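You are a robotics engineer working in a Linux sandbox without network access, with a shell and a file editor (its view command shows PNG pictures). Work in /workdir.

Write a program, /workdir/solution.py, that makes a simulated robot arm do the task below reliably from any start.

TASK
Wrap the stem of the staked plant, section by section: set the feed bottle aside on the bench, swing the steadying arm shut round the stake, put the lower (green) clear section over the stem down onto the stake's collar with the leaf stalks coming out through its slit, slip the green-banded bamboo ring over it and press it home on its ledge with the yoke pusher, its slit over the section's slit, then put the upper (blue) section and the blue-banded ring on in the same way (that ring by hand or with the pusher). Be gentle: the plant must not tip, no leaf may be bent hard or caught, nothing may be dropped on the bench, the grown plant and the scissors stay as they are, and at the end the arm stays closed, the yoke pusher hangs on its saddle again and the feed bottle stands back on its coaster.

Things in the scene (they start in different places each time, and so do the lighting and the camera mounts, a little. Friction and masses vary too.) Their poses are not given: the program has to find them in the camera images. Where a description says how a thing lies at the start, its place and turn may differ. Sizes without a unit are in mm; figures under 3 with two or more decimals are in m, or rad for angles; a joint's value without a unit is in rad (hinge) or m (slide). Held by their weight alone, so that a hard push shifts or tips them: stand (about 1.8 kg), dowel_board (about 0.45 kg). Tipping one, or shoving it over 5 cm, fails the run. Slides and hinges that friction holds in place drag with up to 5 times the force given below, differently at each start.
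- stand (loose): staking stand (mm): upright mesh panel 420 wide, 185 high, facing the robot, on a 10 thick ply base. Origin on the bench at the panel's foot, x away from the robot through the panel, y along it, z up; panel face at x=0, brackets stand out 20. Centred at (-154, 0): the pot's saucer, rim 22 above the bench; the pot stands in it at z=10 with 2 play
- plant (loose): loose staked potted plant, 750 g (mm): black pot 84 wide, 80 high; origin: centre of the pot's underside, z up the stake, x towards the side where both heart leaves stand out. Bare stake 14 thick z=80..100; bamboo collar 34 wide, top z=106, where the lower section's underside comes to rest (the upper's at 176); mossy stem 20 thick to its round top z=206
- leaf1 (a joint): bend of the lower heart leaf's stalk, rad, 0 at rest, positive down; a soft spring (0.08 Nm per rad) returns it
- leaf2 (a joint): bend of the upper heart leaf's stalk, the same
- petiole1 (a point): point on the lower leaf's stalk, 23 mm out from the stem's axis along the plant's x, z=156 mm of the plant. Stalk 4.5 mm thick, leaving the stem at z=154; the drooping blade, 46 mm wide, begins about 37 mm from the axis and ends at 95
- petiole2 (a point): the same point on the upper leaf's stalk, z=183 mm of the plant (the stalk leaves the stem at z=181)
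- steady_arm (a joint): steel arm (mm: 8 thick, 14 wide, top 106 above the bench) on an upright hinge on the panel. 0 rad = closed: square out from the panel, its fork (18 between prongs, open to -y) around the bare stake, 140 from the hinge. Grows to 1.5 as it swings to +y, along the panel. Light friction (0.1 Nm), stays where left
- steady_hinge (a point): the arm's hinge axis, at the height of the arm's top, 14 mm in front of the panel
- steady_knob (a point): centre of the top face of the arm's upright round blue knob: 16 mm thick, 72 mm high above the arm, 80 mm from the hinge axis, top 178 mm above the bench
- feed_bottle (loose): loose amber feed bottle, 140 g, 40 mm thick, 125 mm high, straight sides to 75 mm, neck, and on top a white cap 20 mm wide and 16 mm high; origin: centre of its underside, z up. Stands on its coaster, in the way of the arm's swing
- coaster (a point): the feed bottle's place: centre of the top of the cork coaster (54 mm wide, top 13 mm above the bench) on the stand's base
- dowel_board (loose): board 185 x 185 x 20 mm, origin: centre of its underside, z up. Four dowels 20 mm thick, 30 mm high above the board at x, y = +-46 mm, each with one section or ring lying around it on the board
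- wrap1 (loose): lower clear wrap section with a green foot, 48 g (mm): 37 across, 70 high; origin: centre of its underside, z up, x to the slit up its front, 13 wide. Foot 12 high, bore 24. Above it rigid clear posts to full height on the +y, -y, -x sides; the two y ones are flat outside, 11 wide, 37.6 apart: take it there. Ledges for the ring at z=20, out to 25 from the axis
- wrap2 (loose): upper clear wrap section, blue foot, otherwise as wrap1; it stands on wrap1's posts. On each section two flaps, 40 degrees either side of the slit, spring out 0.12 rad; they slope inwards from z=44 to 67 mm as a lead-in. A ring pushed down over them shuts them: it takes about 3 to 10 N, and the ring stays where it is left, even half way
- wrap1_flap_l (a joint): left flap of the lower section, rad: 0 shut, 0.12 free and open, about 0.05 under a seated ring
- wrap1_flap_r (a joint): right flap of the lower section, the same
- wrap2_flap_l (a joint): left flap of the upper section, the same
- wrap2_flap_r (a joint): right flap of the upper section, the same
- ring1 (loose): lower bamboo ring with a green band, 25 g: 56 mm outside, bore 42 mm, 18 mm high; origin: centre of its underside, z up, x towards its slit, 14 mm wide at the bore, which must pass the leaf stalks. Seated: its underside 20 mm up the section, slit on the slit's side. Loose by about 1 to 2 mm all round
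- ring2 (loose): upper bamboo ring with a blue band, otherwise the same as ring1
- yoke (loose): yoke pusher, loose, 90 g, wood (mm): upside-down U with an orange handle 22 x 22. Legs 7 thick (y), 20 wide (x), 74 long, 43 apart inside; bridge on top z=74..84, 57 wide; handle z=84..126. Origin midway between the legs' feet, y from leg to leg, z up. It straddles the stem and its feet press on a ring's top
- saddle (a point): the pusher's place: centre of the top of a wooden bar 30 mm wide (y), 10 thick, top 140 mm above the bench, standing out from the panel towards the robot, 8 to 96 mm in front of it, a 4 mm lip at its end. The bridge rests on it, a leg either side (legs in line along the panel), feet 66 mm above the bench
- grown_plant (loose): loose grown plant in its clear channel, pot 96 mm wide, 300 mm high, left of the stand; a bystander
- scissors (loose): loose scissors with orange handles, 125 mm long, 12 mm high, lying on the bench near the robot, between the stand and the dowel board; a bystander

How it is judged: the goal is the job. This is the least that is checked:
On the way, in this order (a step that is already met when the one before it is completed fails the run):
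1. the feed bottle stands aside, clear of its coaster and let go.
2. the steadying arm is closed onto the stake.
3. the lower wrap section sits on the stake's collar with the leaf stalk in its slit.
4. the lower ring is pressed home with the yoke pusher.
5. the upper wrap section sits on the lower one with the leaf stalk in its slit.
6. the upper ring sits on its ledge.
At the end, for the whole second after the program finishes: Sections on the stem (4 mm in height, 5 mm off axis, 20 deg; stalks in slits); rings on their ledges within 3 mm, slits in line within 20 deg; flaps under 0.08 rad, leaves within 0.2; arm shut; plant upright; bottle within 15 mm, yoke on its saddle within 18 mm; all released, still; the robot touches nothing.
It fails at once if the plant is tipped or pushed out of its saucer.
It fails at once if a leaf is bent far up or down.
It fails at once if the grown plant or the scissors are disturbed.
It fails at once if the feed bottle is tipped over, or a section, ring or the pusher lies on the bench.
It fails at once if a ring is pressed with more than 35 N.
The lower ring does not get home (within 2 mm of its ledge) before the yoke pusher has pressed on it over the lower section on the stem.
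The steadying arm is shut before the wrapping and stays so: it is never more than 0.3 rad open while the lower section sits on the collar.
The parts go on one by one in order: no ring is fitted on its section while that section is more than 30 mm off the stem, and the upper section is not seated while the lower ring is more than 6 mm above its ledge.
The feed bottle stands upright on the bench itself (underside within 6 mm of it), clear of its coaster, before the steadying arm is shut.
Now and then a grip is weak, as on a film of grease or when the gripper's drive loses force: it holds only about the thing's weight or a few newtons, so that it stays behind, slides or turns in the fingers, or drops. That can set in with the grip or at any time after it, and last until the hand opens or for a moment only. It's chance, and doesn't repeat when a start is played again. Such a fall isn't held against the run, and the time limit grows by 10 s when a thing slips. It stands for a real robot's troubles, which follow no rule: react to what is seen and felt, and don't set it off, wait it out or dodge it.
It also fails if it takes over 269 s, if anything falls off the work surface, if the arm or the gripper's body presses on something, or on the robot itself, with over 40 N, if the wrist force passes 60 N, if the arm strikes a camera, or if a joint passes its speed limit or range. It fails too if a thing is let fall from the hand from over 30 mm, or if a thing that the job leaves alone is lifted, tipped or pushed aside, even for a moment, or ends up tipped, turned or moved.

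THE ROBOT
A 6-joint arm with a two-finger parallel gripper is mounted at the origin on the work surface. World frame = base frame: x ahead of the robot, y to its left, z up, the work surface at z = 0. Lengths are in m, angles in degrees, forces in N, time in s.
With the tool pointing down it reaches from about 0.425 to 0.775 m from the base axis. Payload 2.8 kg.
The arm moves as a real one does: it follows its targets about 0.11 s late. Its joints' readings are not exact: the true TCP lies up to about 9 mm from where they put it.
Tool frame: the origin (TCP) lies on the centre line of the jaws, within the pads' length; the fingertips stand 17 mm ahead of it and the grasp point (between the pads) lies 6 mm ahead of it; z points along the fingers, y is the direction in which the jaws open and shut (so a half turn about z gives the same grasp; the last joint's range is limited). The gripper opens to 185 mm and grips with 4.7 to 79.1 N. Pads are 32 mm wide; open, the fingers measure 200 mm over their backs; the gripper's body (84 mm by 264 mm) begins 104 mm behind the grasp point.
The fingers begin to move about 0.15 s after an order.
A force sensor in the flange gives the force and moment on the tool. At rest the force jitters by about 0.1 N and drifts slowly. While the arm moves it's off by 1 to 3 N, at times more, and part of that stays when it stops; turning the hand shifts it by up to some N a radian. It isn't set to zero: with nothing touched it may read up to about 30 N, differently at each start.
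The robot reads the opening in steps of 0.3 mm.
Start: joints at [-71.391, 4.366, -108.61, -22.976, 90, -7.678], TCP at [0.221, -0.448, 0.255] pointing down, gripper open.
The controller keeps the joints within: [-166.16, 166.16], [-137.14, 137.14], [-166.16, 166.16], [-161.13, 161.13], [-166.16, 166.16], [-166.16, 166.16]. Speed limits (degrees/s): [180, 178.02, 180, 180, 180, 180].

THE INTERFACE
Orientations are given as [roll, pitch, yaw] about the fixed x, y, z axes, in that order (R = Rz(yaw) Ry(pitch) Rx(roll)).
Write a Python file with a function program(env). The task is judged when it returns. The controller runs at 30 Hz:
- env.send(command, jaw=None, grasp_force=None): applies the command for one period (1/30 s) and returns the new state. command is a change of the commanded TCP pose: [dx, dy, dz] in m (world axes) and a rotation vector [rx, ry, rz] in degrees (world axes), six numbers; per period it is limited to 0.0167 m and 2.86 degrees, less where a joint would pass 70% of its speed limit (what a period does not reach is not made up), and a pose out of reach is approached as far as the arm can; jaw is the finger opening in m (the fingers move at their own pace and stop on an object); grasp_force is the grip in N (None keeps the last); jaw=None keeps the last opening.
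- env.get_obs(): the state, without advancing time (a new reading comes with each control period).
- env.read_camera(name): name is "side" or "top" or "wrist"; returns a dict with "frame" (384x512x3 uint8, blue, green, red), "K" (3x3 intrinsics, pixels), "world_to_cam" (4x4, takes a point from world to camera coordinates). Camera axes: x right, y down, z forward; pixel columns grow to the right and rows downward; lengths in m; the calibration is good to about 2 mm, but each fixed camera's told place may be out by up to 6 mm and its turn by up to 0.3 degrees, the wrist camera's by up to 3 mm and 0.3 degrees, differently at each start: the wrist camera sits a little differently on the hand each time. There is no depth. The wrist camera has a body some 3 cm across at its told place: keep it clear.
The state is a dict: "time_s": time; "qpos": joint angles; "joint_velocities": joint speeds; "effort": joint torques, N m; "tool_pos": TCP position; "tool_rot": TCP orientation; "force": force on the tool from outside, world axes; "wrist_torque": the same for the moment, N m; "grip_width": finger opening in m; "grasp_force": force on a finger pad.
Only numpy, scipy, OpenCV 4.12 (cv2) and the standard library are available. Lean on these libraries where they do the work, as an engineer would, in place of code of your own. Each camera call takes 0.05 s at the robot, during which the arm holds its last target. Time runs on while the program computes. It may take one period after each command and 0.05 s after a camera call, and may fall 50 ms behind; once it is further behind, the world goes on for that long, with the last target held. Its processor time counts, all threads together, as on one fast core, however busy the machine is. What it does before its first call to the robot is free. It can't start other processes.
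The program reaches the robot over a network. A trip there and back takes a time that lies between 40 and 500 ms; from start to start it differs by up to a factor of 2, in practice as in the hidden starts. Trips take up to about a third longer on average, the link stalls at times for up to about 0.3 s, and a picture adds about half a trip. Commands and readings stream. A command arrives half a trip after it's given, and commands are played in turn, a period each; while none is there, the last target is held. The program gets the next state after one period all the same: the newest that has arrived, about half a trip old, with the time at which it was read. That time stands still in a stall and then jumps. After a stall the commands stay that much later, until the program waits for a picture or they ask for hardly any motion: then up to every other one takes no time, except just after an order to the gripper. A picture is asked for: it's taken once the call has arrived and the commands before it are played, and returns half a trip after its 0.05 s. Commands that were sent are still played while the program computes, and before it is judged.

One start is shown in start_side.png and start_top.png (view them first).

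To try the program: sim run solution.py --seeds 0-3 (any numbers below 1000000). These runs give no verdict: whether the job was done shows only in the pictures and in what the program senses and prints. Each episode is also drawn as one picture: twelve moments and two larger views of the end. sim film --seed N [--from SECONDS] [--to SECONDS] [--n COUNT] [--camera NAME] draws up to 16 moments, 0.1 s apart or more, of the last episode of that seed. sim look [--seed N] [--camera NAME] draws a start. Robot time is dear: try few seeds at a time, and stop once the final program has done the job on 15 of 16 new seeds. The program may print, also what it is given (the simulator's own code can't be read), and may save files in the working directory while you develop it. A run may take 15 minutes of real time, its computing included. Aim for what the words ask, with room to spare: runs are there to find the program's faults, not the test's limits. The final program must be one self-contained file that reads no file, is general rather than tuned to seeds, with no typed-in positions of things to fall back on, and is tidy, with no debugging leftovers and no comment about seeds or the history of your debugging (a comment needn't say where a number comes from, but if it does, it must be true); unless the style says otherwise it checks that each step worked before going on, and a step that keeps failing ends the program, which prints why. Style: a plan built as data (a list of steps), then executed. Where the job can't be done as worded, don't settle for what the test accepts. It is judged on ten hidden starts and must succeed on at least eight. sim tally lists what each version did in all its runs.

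View /workdir/start_side.png

View /workdir/start_top.png

```bash
cd /workdir; ls -la; sim --help; sim run --help; sim look --help; sim film --help; nproc; python3 -V
```

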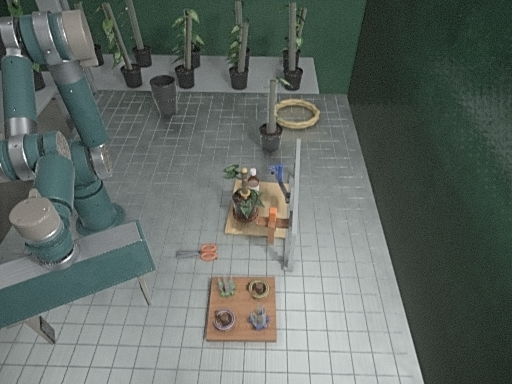

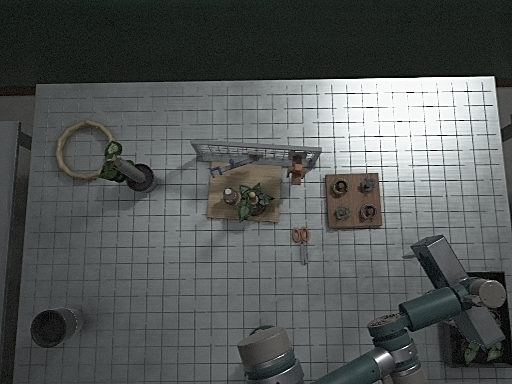

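```text
total 612
drwxr-xr-x  3 agent agent   4096 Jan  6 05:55 .
drwxr-xr-x 23 root  root    4096 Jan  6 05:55 ..
drwxr-xr-x  2 agent agent   4096 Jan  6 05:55 pics
-rw-r--r--  1 agent agent 314188 Jan  1  1970 start_side.png
-rw-r--r--  1 agent agent 298965 Jan  1  1970 start_top.png
usage: sim [-h] {run,look,film,tally} ...

positional arguments:
  {run,look,film,tally}

options:
  -h, --help            show this help message and exit
usage: sim run [-h] [--seeds SEEDS] [--film] program

positional arguments:
  program

options:
  -h, --help     show this help message and exit
  --seeds SEEDS
  --film
usage: sim look [-h] [--seed SEED] [--camera CAMERA]

options:
  -h, --help       show this help message and exit
  --seed SEED
  --camera CAMERA
usage: sim film [-h] [--seed SEED] [--from START] [--to STOP] [--n N]
                [--camera CAMERA]

options:
  -h, --help       show this help message and exit
  --seed SEED
  --from START
  --to STOP
  --n N
  --camera CAMERA
4
Python 3.13.15
```

```bash
cd /workdir; for s in 0 1 2; do sim look --seed $s; done; sim look --seed 0 --camera wrist; ls -la pics; sim tally; python3 -c "import numpy,scipy,cv2;print(numpy.__version__,scipy.__version__,cv2.__version__)"; pip list 2>/dev/null
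```

```text
picture: /workdir/pics/look_1.png
picture: /workdir/pics/look_2.png
picture: /workdir/pics/look_3.png
picture: /workdir/pics/look_4.png
total 1284
drwxr-xr-x 2 agent agent   4096 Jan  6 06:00 .
drwxr-xr-x 3 agent agent   4096 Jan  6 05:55 ..
-rw-r--r-- 1 agent agent 336957 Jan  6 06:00 look_1.png
-rw-r--r-- 1 agent agent 334287 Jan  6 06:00 look_2.png
-rw-r--r-- 1 agent agent 333403 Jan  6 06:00 look_3.png
-rw-r--r-- 1 agent agent 293929 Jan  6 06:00 look_4.png
no runs yet
2.3.5 1.16.1 4.12.0
```

View /workdir/pics/look_1.png

View /workdir/pics/look_2.png

View /workdir/pics/look_3.png

View /workdir/pics/look_4.png

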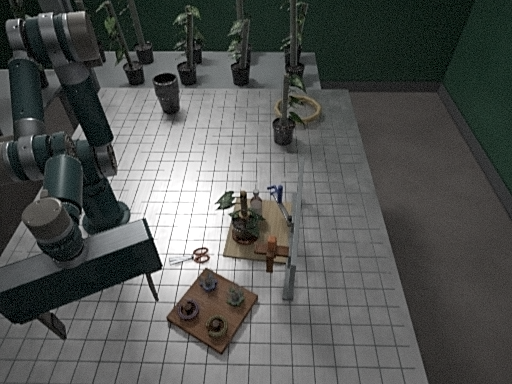

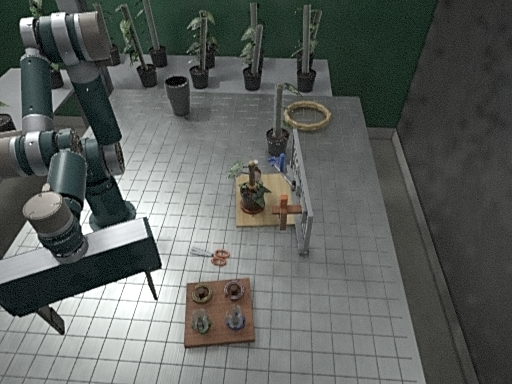

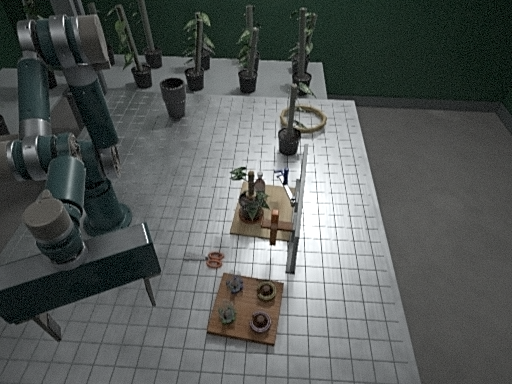

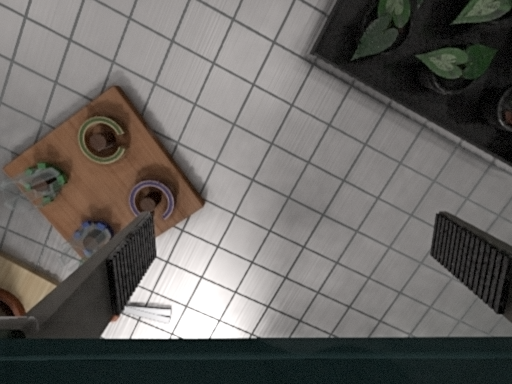

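```bash
mkdir -p /workdir/dev /workdir/data; cd /workdir; cat > dev/p0.py <<'E'
import numpy as np, pickle, time, os
from scipy.spatial.transform import Rotation as Ro
def program(env):
    np.set_printoptions(precision=4,suppress=True)
    o=env.get_obs(); print(o)
    d={'obs':o}
    for n in ('side','top','wrist'):
        c=env.read_camera(n); d[n]=c
        print(n,c.keys(),c['K'],np.linalg.inv(c['world_to_cam']),env.get_obs()['time_s'])
    T=np.eye(4);T[:3,:3]=Ro.from_euler('xyz',o['tool_rot'],degrees=True).as_matrix();T[:3,3]=o['tool_pos']
    print(T);print(np.linalg.inv(T)@np.linalg.inv(c['world_to_cam']))
    pickle.dump(d,open('/workdir/data/start_%d.pkl'%(int(abs(c['world_to_cam'][0][3])*1e7)),'wb'))
E
time sim run dev/p0.py --seeds 0-1; ls data; sim tally
```

```text
seed 0: ran (1.96 s)
  peaks (forces smoothed over 0.04 s; joint_speed as a share of its limit): {'wrist_N': 0.03, 'joint_speed': 0.0}
  printed:
    {'time_s': 0.0, 'qpos': array([ -71.3909,    4.3976, -108.6584,  -22.9453,   90.0004,   -7.6784]), 'joint_velocities': array([ 0.0982, -0.0378, -0.1664, -0.0631, -0.1274,  0.0094]), 'effort': array([  0.0299, -20.6358,  18.0023,  -5.4218,  -0.0171,   0.0145]), 'tool_pos': array([ 0.2213, -0.4479,  0.2547]), 'tool_rot': array([-179.9848,    0.1097,  -63.7124]), 'force': array([ 2.7033,  4.7139, -7.8651]), 'wrist_torque': array([ 0.1432, -0.0214,  0.0377]), 'grasp_force': 0.0, 'grip_width': 0.1846}
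    side dict_keys(['frame', 'K', 'world_to_cam']) [[364.2884   0.     257.4642]
     [  0.     364.2884 192.1255]
     [  0.       0.       1.    ]] [[ 0.9997  0.01   -0.0241  0.5478]
     [ 0.0238 -0.7277  0.6855 -0.7867]
     [-0.0107 -0.6858 -0.7277  0.9726]
     [ 0.      0.      0.      1.    ]] 0.1583
    top dict_keys(['frame', 'K', 'world_to_cam']) [[413.1409   0.     255.7211]
     [  0.     413.1409 191.5278]
     [  0.       0.       1.    ]] [[ 0.0109 -0.9847  0.1738  0.2897]
     [-0.9999 -0.0109  0.001   0.0062]
     [ 0.0009 -0.1738 -0.9848  1.4278]
     [ 0.      0.      0.      1.    ]] 0.375
    wrist dict_keys(['frame', 'K', 'world_to_cam']) [[335.4815   0.     255.2568]
     [  0.     335.4815 188.9921]
     [  0.       0.       1.    ]] [[-0.8964 -0.4281 -0.1152  0.2807]
     [-0.4433  0.866   0.2313 -0.5137]
     [ 0.0007  0.2584 -0.966   0.4479]
     [ 0.      0.      0.      1.    ]] 0.6083
    [[ 0.4429 -0.8966 -0.0006  0.2213]
     [-0.8966 -0.4429  0.0018 -0.4479]
     [-0.0019 -0.0003 -1.      0.2547]
     [ 0.      0.      0.      1.    ]]
    [[ 0.0005 -0.9665 -0.2566  0.085 ]
     [ 1.      0.0002  0.0011 -0.0242]
     [-0.001  -0.2566  0.9665 -0.1934]
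     [ 0.      0.      0.      1.    ]]
seed 1: ran (1.89 s)
  peaks (forces smoothed over 0.04 s; joint_speed as a share of its limit): {'wrist_N': 0.03, 'joint_speed': 0.0}
  printed:
    {'time_s': 0.0, 'qpos': array([ -71.3905,    4.3979, -108.6589,  -22.9457,   90.0005,   -7.6775]), 'joint_velocities': array([-0.0086,  0.0375, -0.1436, -0.0052,  0.1698,  0.1442]), 'effort': array([  0.0378, -20.6833,  18.0203,  -5.4165,   0.0229,   0.0338]), 'tool_pos': array([ 0.2213, -0.4479,  0.2547]), 'tool_rot': array([-179.9847,    0.1101,  -63.713 ]), 'force': array([ 0.5689, -4.8375, -2.0374]), 'wrist_torque': array([ 0.0193,  0.0109, -0.0007]), 'grasp_force': 0.0, 'grip_width': 0.1846}
    side dict_keys(['frame', 'K', 'world_to_cam']) [[364.2884   0.     257.4642]
     [  0.     364.2884 192.1255]
     [  0.       0.       1.    ]] [[ 0.9977  0.0446 -0.0513  0.5643]
     [ 0.0677 -0.716   0.6948 -0.7893]
     [-0.0058 -0.6967 -0.7174  0.9685]
     [ 0.      0.      0.      1.    ]] 0.1417
    top dict_keys(['frame', 'K', 'world_to_cam']) [[413.1409   0.     255.7211]
     [  0.     413.1409 191.5278]
     [  0.       0.       1.    ]] [[ 0.0141 -0.9838  0.1787  0.289 ]
     [-0.9996 -0.0181 -0.0204  0.0268]
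     [ 0.0233 -0.1783 -0.9837  1.4097]
     [ 0.      0.      0.      1.    ]] 0.3417
    wrist dict_keys(['frame', 'K', 'world_to_cam']) [[335.4815   0.     255.2568]
     [  0.     335.4815 188.9921]
     [  0.       0.       1.    ]] [[-0.8964 -0.4281 -0.1152  0.2807]
     [-0.4433  0.866   0.2313 -0.5137]
     [ 0.0007  0.2584 -0.966   0.4479]
     [ 0.      0.      0.      1.    ]] 0.5333
    [[ 0.4429 -0.8966 -0.0006  0.2213]
     [-0.8966 -0.4429  0.0018 -0.4479]
     [-0.0019 -0.0003 -1.      0.2547]
     [ 0.      0.      0.      1.    ]]
    [[ 0.0005 -0.9665 -0.2566  0.085 ]
     [ 1.      0.0002  0.0011 -0.0242]
     [-0.001  -0.2566  0.9665 -0.1934]
     [ 0.      0.      0.      1.    ]]
2 run
start_236040.pkl
start_236053.pkl
version 1, dev/p0.py: 2 runs, on seeds 0-1; peak wrist force 0 N, highest fall 0 mm, largest shift of a thing to be left alone 0 mm
The program as it stands hasn't run.

real	0m7.911s
user	0m0.045s
sys	0m0.025s
```

```bash
cd /workdir; for s in 0 1 2 3 4 5 6 7 8 9 10 11; do sim look --seed $s --camera top; done >/dev/null; python3 -c "
import cv2,numpy as np
ims=[cv2.resize(cv2.imread('pics/look_%d.png'%i)[100:300,80:420],None,fx=2,fy=2,interpolation=cv2.INTER_CUBIC) for i in range(5,17)]
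cv2.imwrite('dev/m.png',np.vstack([np.hstack(ims[i:i+3]) for i in range(0,12,3)]))"; sim tally
```

View /workdir/dev/m.png

```text
version 1, dev/p0.py: 2 runs, on seeds 0-1; peak wrist force 0 N, highest fall 0 mm, largest shift of a thing to be left alone 0 mm
The program as it stands hasn't run.
```

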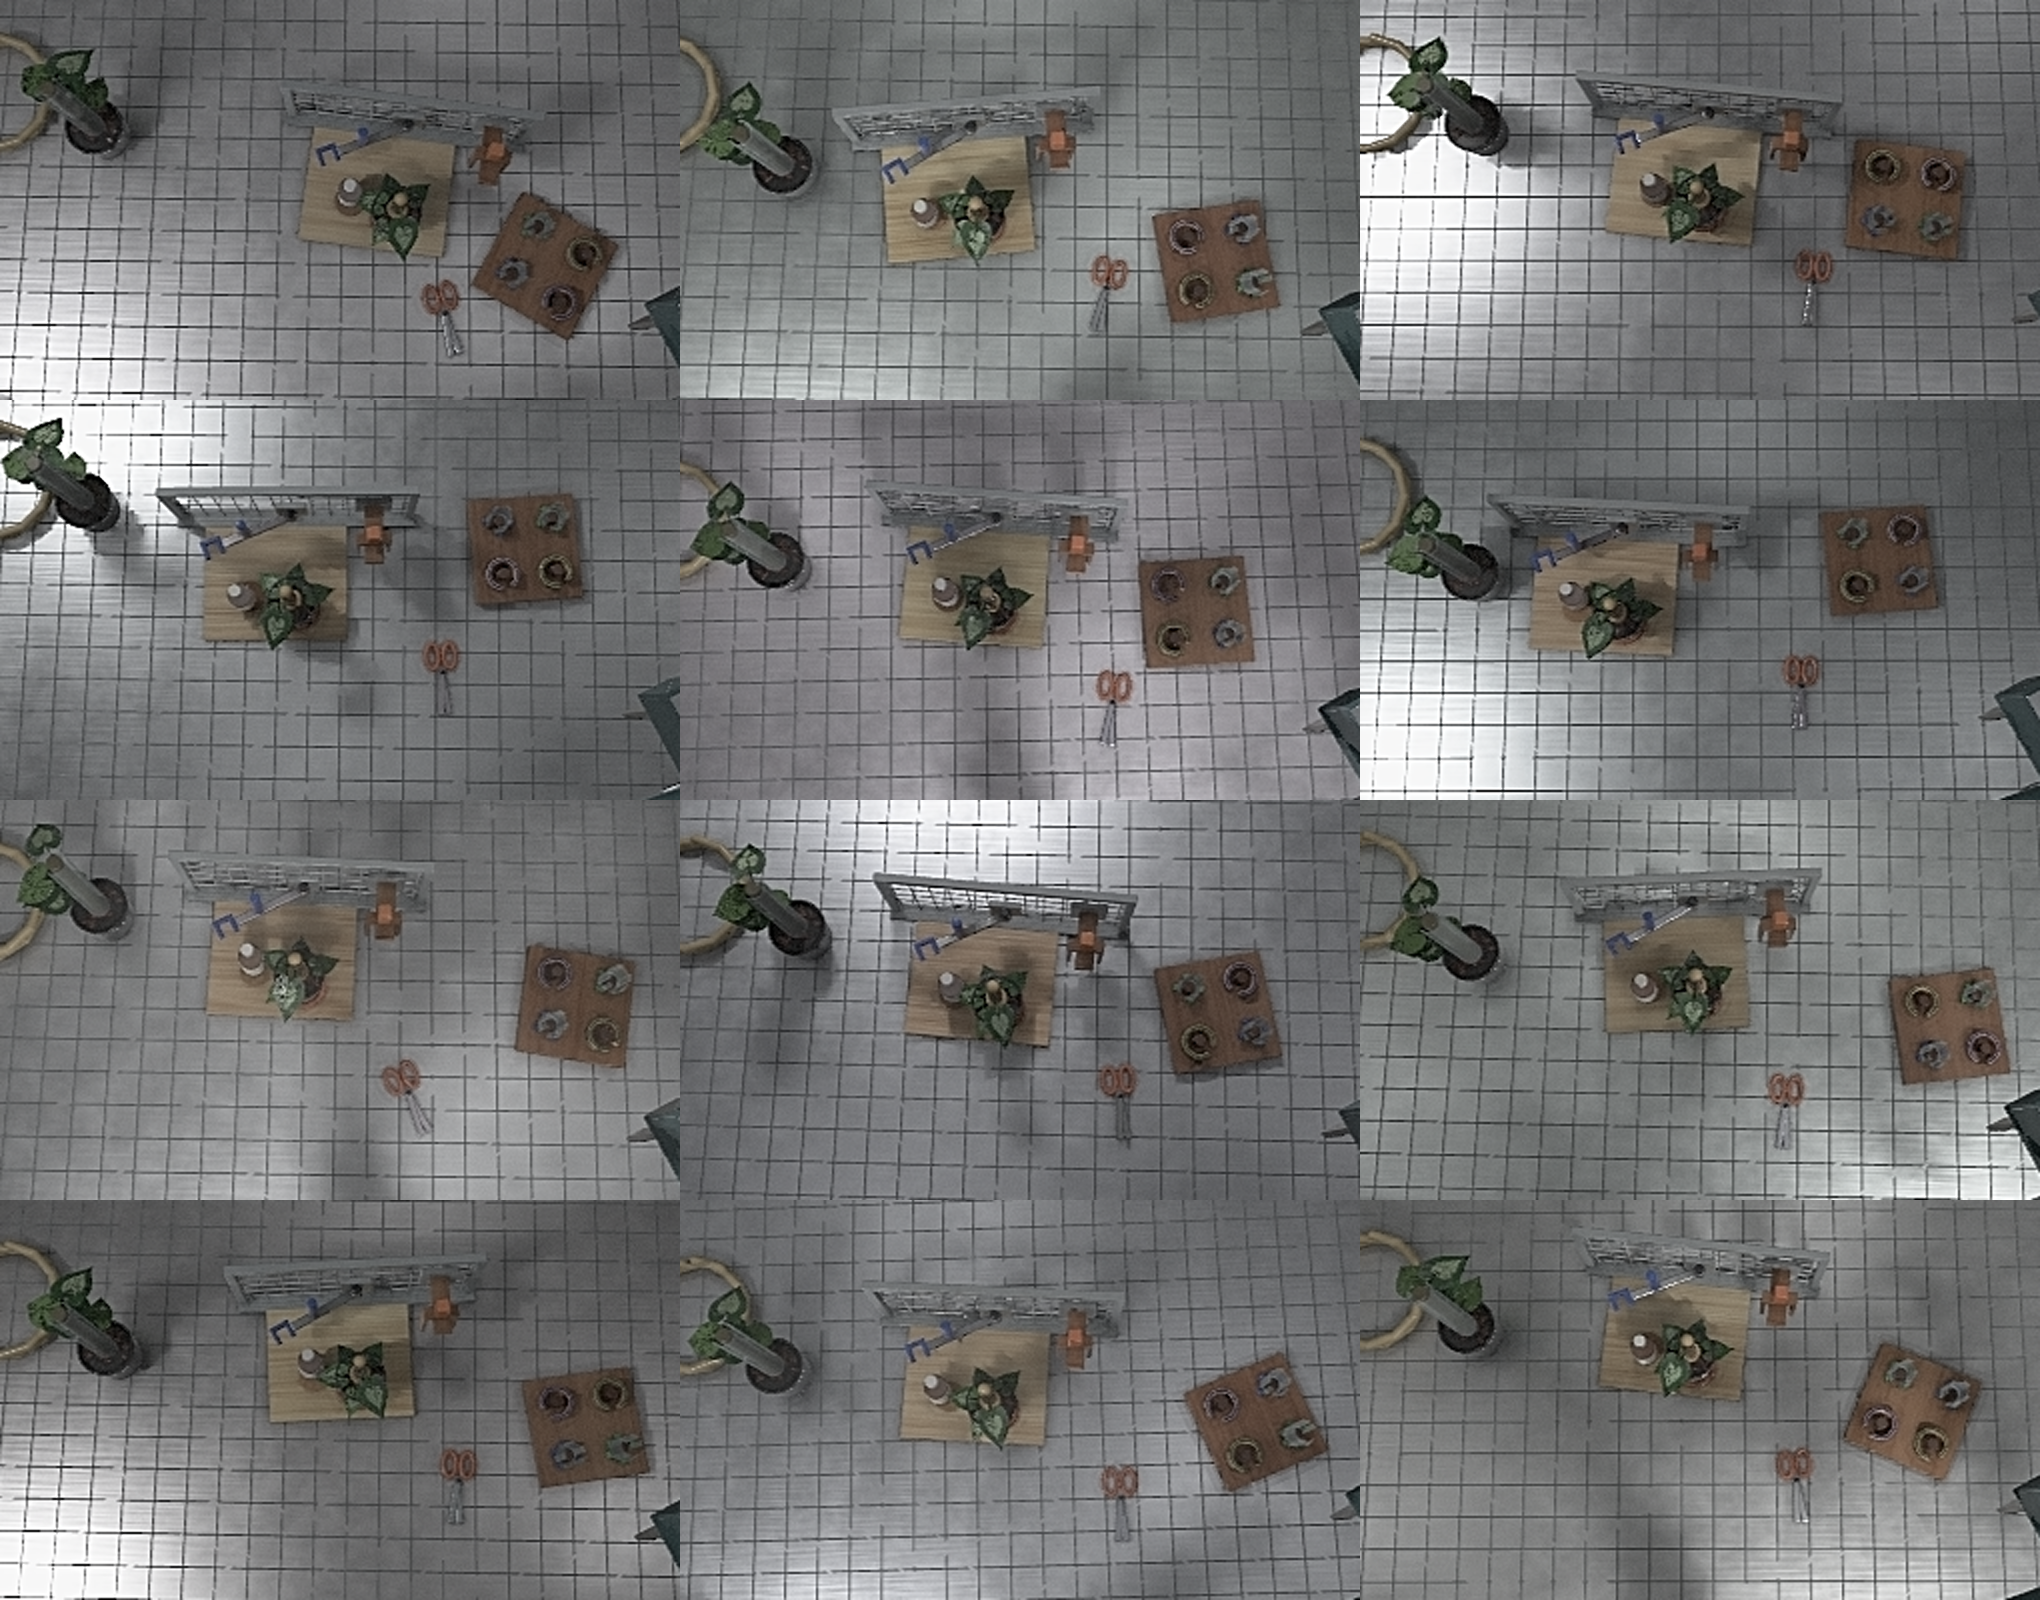

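```bash
cd /workdir; cat > dev/t1.py <<'E'
import cv2,numpy as np
out=[]
for i in (5,8,9,12):
    im=cv2.imread('pics/look_%d.png'%i).astype(np.float32)
    im=cv2.GaussianBlur(im,(0,0),0.8)+4
    L=np.log(im); rg=L[...,2]-L[...,1]; gb=L[...,1]-L[...,0]
    print(np.median(rg),np.median(gb))
    rg-=np.median(rg);gb-=np.median(gb)
    out.append(np.hstack([np.clip(128+rg*250,0,255),np.clip(128+gb*250,0,255)]))
cv2.imwrite('dev/m.png',np.vstack([np.hstack(out[:2]),np.hstack(out[2:])]))
E
python3 dev/t1.py
```

View /workdir/dev/m.png

```text
-0.0010943413 -0.011020422
-0.014257193 -0.011109352
0.010927677 -0.027762413
-0.009540081 -0.0227139
[ WARN:0@0.118] global loadsave.cpp:1063 imwrite_ Unsupported depth image for selected encoder is fallbacked to CV_8U.
```

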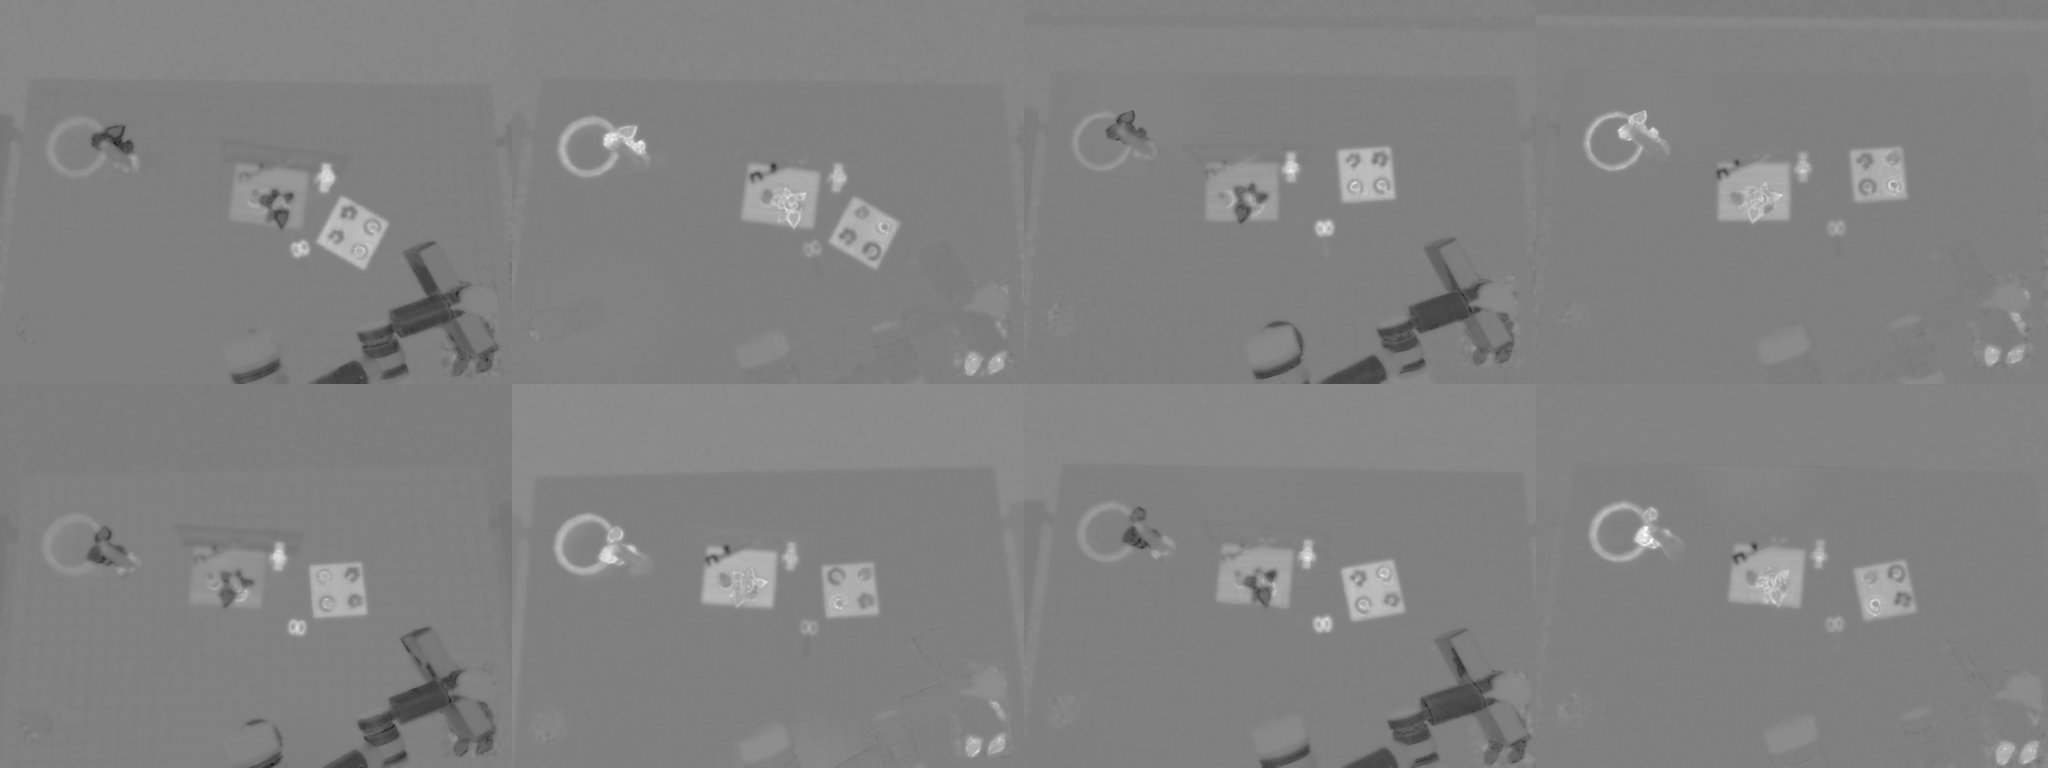

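```bash
cd /workdir; cat > dev/lib0.py <<'E'
import numpy as np, cv2, pickle
from scipy.spatial.transform import Rotation as Ro
def chroma(frame):
    L=np.log(cv2.GaussianBlur(frame.astype(np.float32),(0,0),0.8)+4)
    return L[...,2]-L[...,1],L[...,1]-L[...,0]
def back(c,uv,z):
    T=np.linalg.inv(c['world_to_cam']);uv=np.atleast_2d(uv)
    d=np.c_[uv,np.ones(len(uv))]@np.linalg.inv(c['K']).T@T[:3,:3].T
    return T[:3,3]+d*((z-T[2,3])/d[:,2])[:,None]
def proj(c,P):
    P=np.atleast_2d(P);M=np.array(c['world_to_cam']);q=(P@M[:3,:3].T+M[:3,3])@np.array(c['K']).T
    return q[:,:2]/q[:,2:]
def coarse(c):
    rg,gb=chroma(c['frame']);rg-=np.median(rg);gb-=np.median(gb)
    m=cv2.morphologyEx(((rg+gb)>0.22).astype(np.uint8),cv2.MORPH_OPEN,np.ones((3,3)))
    out=[]
    for k in cv2.findContours(m,cv2.RETR_EXTERNAL,cv2.CHAIN_APPROX_NONE)[0]:
        if cv2.contourArea(k)<1200: continue
        P=back(c,k[:,0].astype(float),0.015)
        out.append(cv2.minAreaRect((P[:,:2]*1000).astype(np.float32)))
    return out
class Arm:
    def __init__(s,env):
        s.env=env;s.o=env.get_obs();s.p=np.array(s.o['tool_pos']);s.yaw=s.o['tool_rot'][2];s.log=[]
    def step(s,d=(0,0,0),dy=0,**k):
        s.o=s.env.send([*d,0,0,dy],**k);s.p=s.p+d;s.yaw+=dy;s.log.append((s.p,s.yaw,s.o))
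    def move(s,p,yaw,v=0.3):
        d=np.array(p)-s.p;dy=yaw-s.yaw
        n=int(30*max(1.6*np.linalg.norm(d)/v,1.6*abs(dy)/80,0.4))
        u=(1-np.cos(np.linspace(0,np.pi,n+1)))/2
        for a in np.diff(u): s.step(d*a,dy*a)
    def wait(s,t,**k):
        for _ in range(int(t*30)): s.step(**k)
E
cat dev/lib0.py > dev/p1.py; cat >> dev/p1.py <<'E'
def program(env):
    a=Arm(env);top=env.read_camera('top');side=env.read_camera('side');r=coarse(top);print(r)
    board=min(r,key=lambda q:abs(q[1][0]-185)+abs(q[1][1]-185)+(q[0][1]>0)*100)
    base=min(r,key=lambda q:abs(max(q[1])-245)+abs(min(q[1])-200))
    B=np.array(board[0])/1000;S=np.array(base[0])/1000+[-0.045,-0.03]
    shots=[]
    def shot(n):
        a.wait(0.5);c=env.read_camera('wrist');c['obs']=env.get_obs();c['name']=n;c['cmd']=(a.p,a.yaw);shots.append(c)
    shot('start')
    for yaw,z in((-60,.2),(0,.2),(0,.13),(90,.13)):
        a.move([*B,max(z,.13) if yaw!=0 else max(z,.15)],yaw);shot('board')
    a.move([*B,.30],90)
    for yaw,z,dx,dy in((90,.30,0,0),(90,.25,0,0),(0,.30,0.05,0),(0,.25,0,0),(0,.25,-.07,0),(0,.25,.09,-.13),(-90,.25,0,0),(-140,.25,0,0)):
        a.move([S[0]+dx,S[1]+dy,z],yaw);shot('stand')
    for j in(0.1,0.056,0.038,0.0):
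        a.wait(1.0,jaw=j);shot('jaw')
    pickle.dump(dict(top=top,side=side,shots=shots,log=a.log),open('/workdir/data/survey_%d.pkl'%(int(B[0]*1e5)),'wb'))
E
sim run dev/p1.py --seeds 0-1; ls data
```

```text
seed 0: ran (32.11 s)
  peaks (forces smoothed over 0.04 s; joint_speed as a share of its limit): {'wrist_N': 2.65, 'joint_speed': 0.48}
  printed:
    [((402.9941711425781, -323.8824462890625), (186.25921630859375, 186.61968994140625), 60.65512466430664), ((526.670166015625, -36.13917541503906), (236.92327880859375, 182.90272521972656), 83.22135925292969)]
seed 1: ran (32.16 s)
  peaks (forces smoothed over 0.04 s; joint_speed as a share of its limit): {'wrist_N': 2.62, 'joint_speed': 0.5}
  printed:
    [((415.9168701171875, -314.62408447265625), (184.9792938232422, 184.76283264160156), 9.720451354980469), ((513.0499877929688, 124.51679992675781), (189.83590698242188, 244.3677215576172), 6.310405254364014)]
seed 0 drawn, picture: /workdir/pics/film_4_0.png
seed 1 drawn, picture: /workdir/pics/film_4_1.png
2 run
start_236040.pkl
start_236053.pkl
survey_40299.pkl
survey_41591.pkl
```

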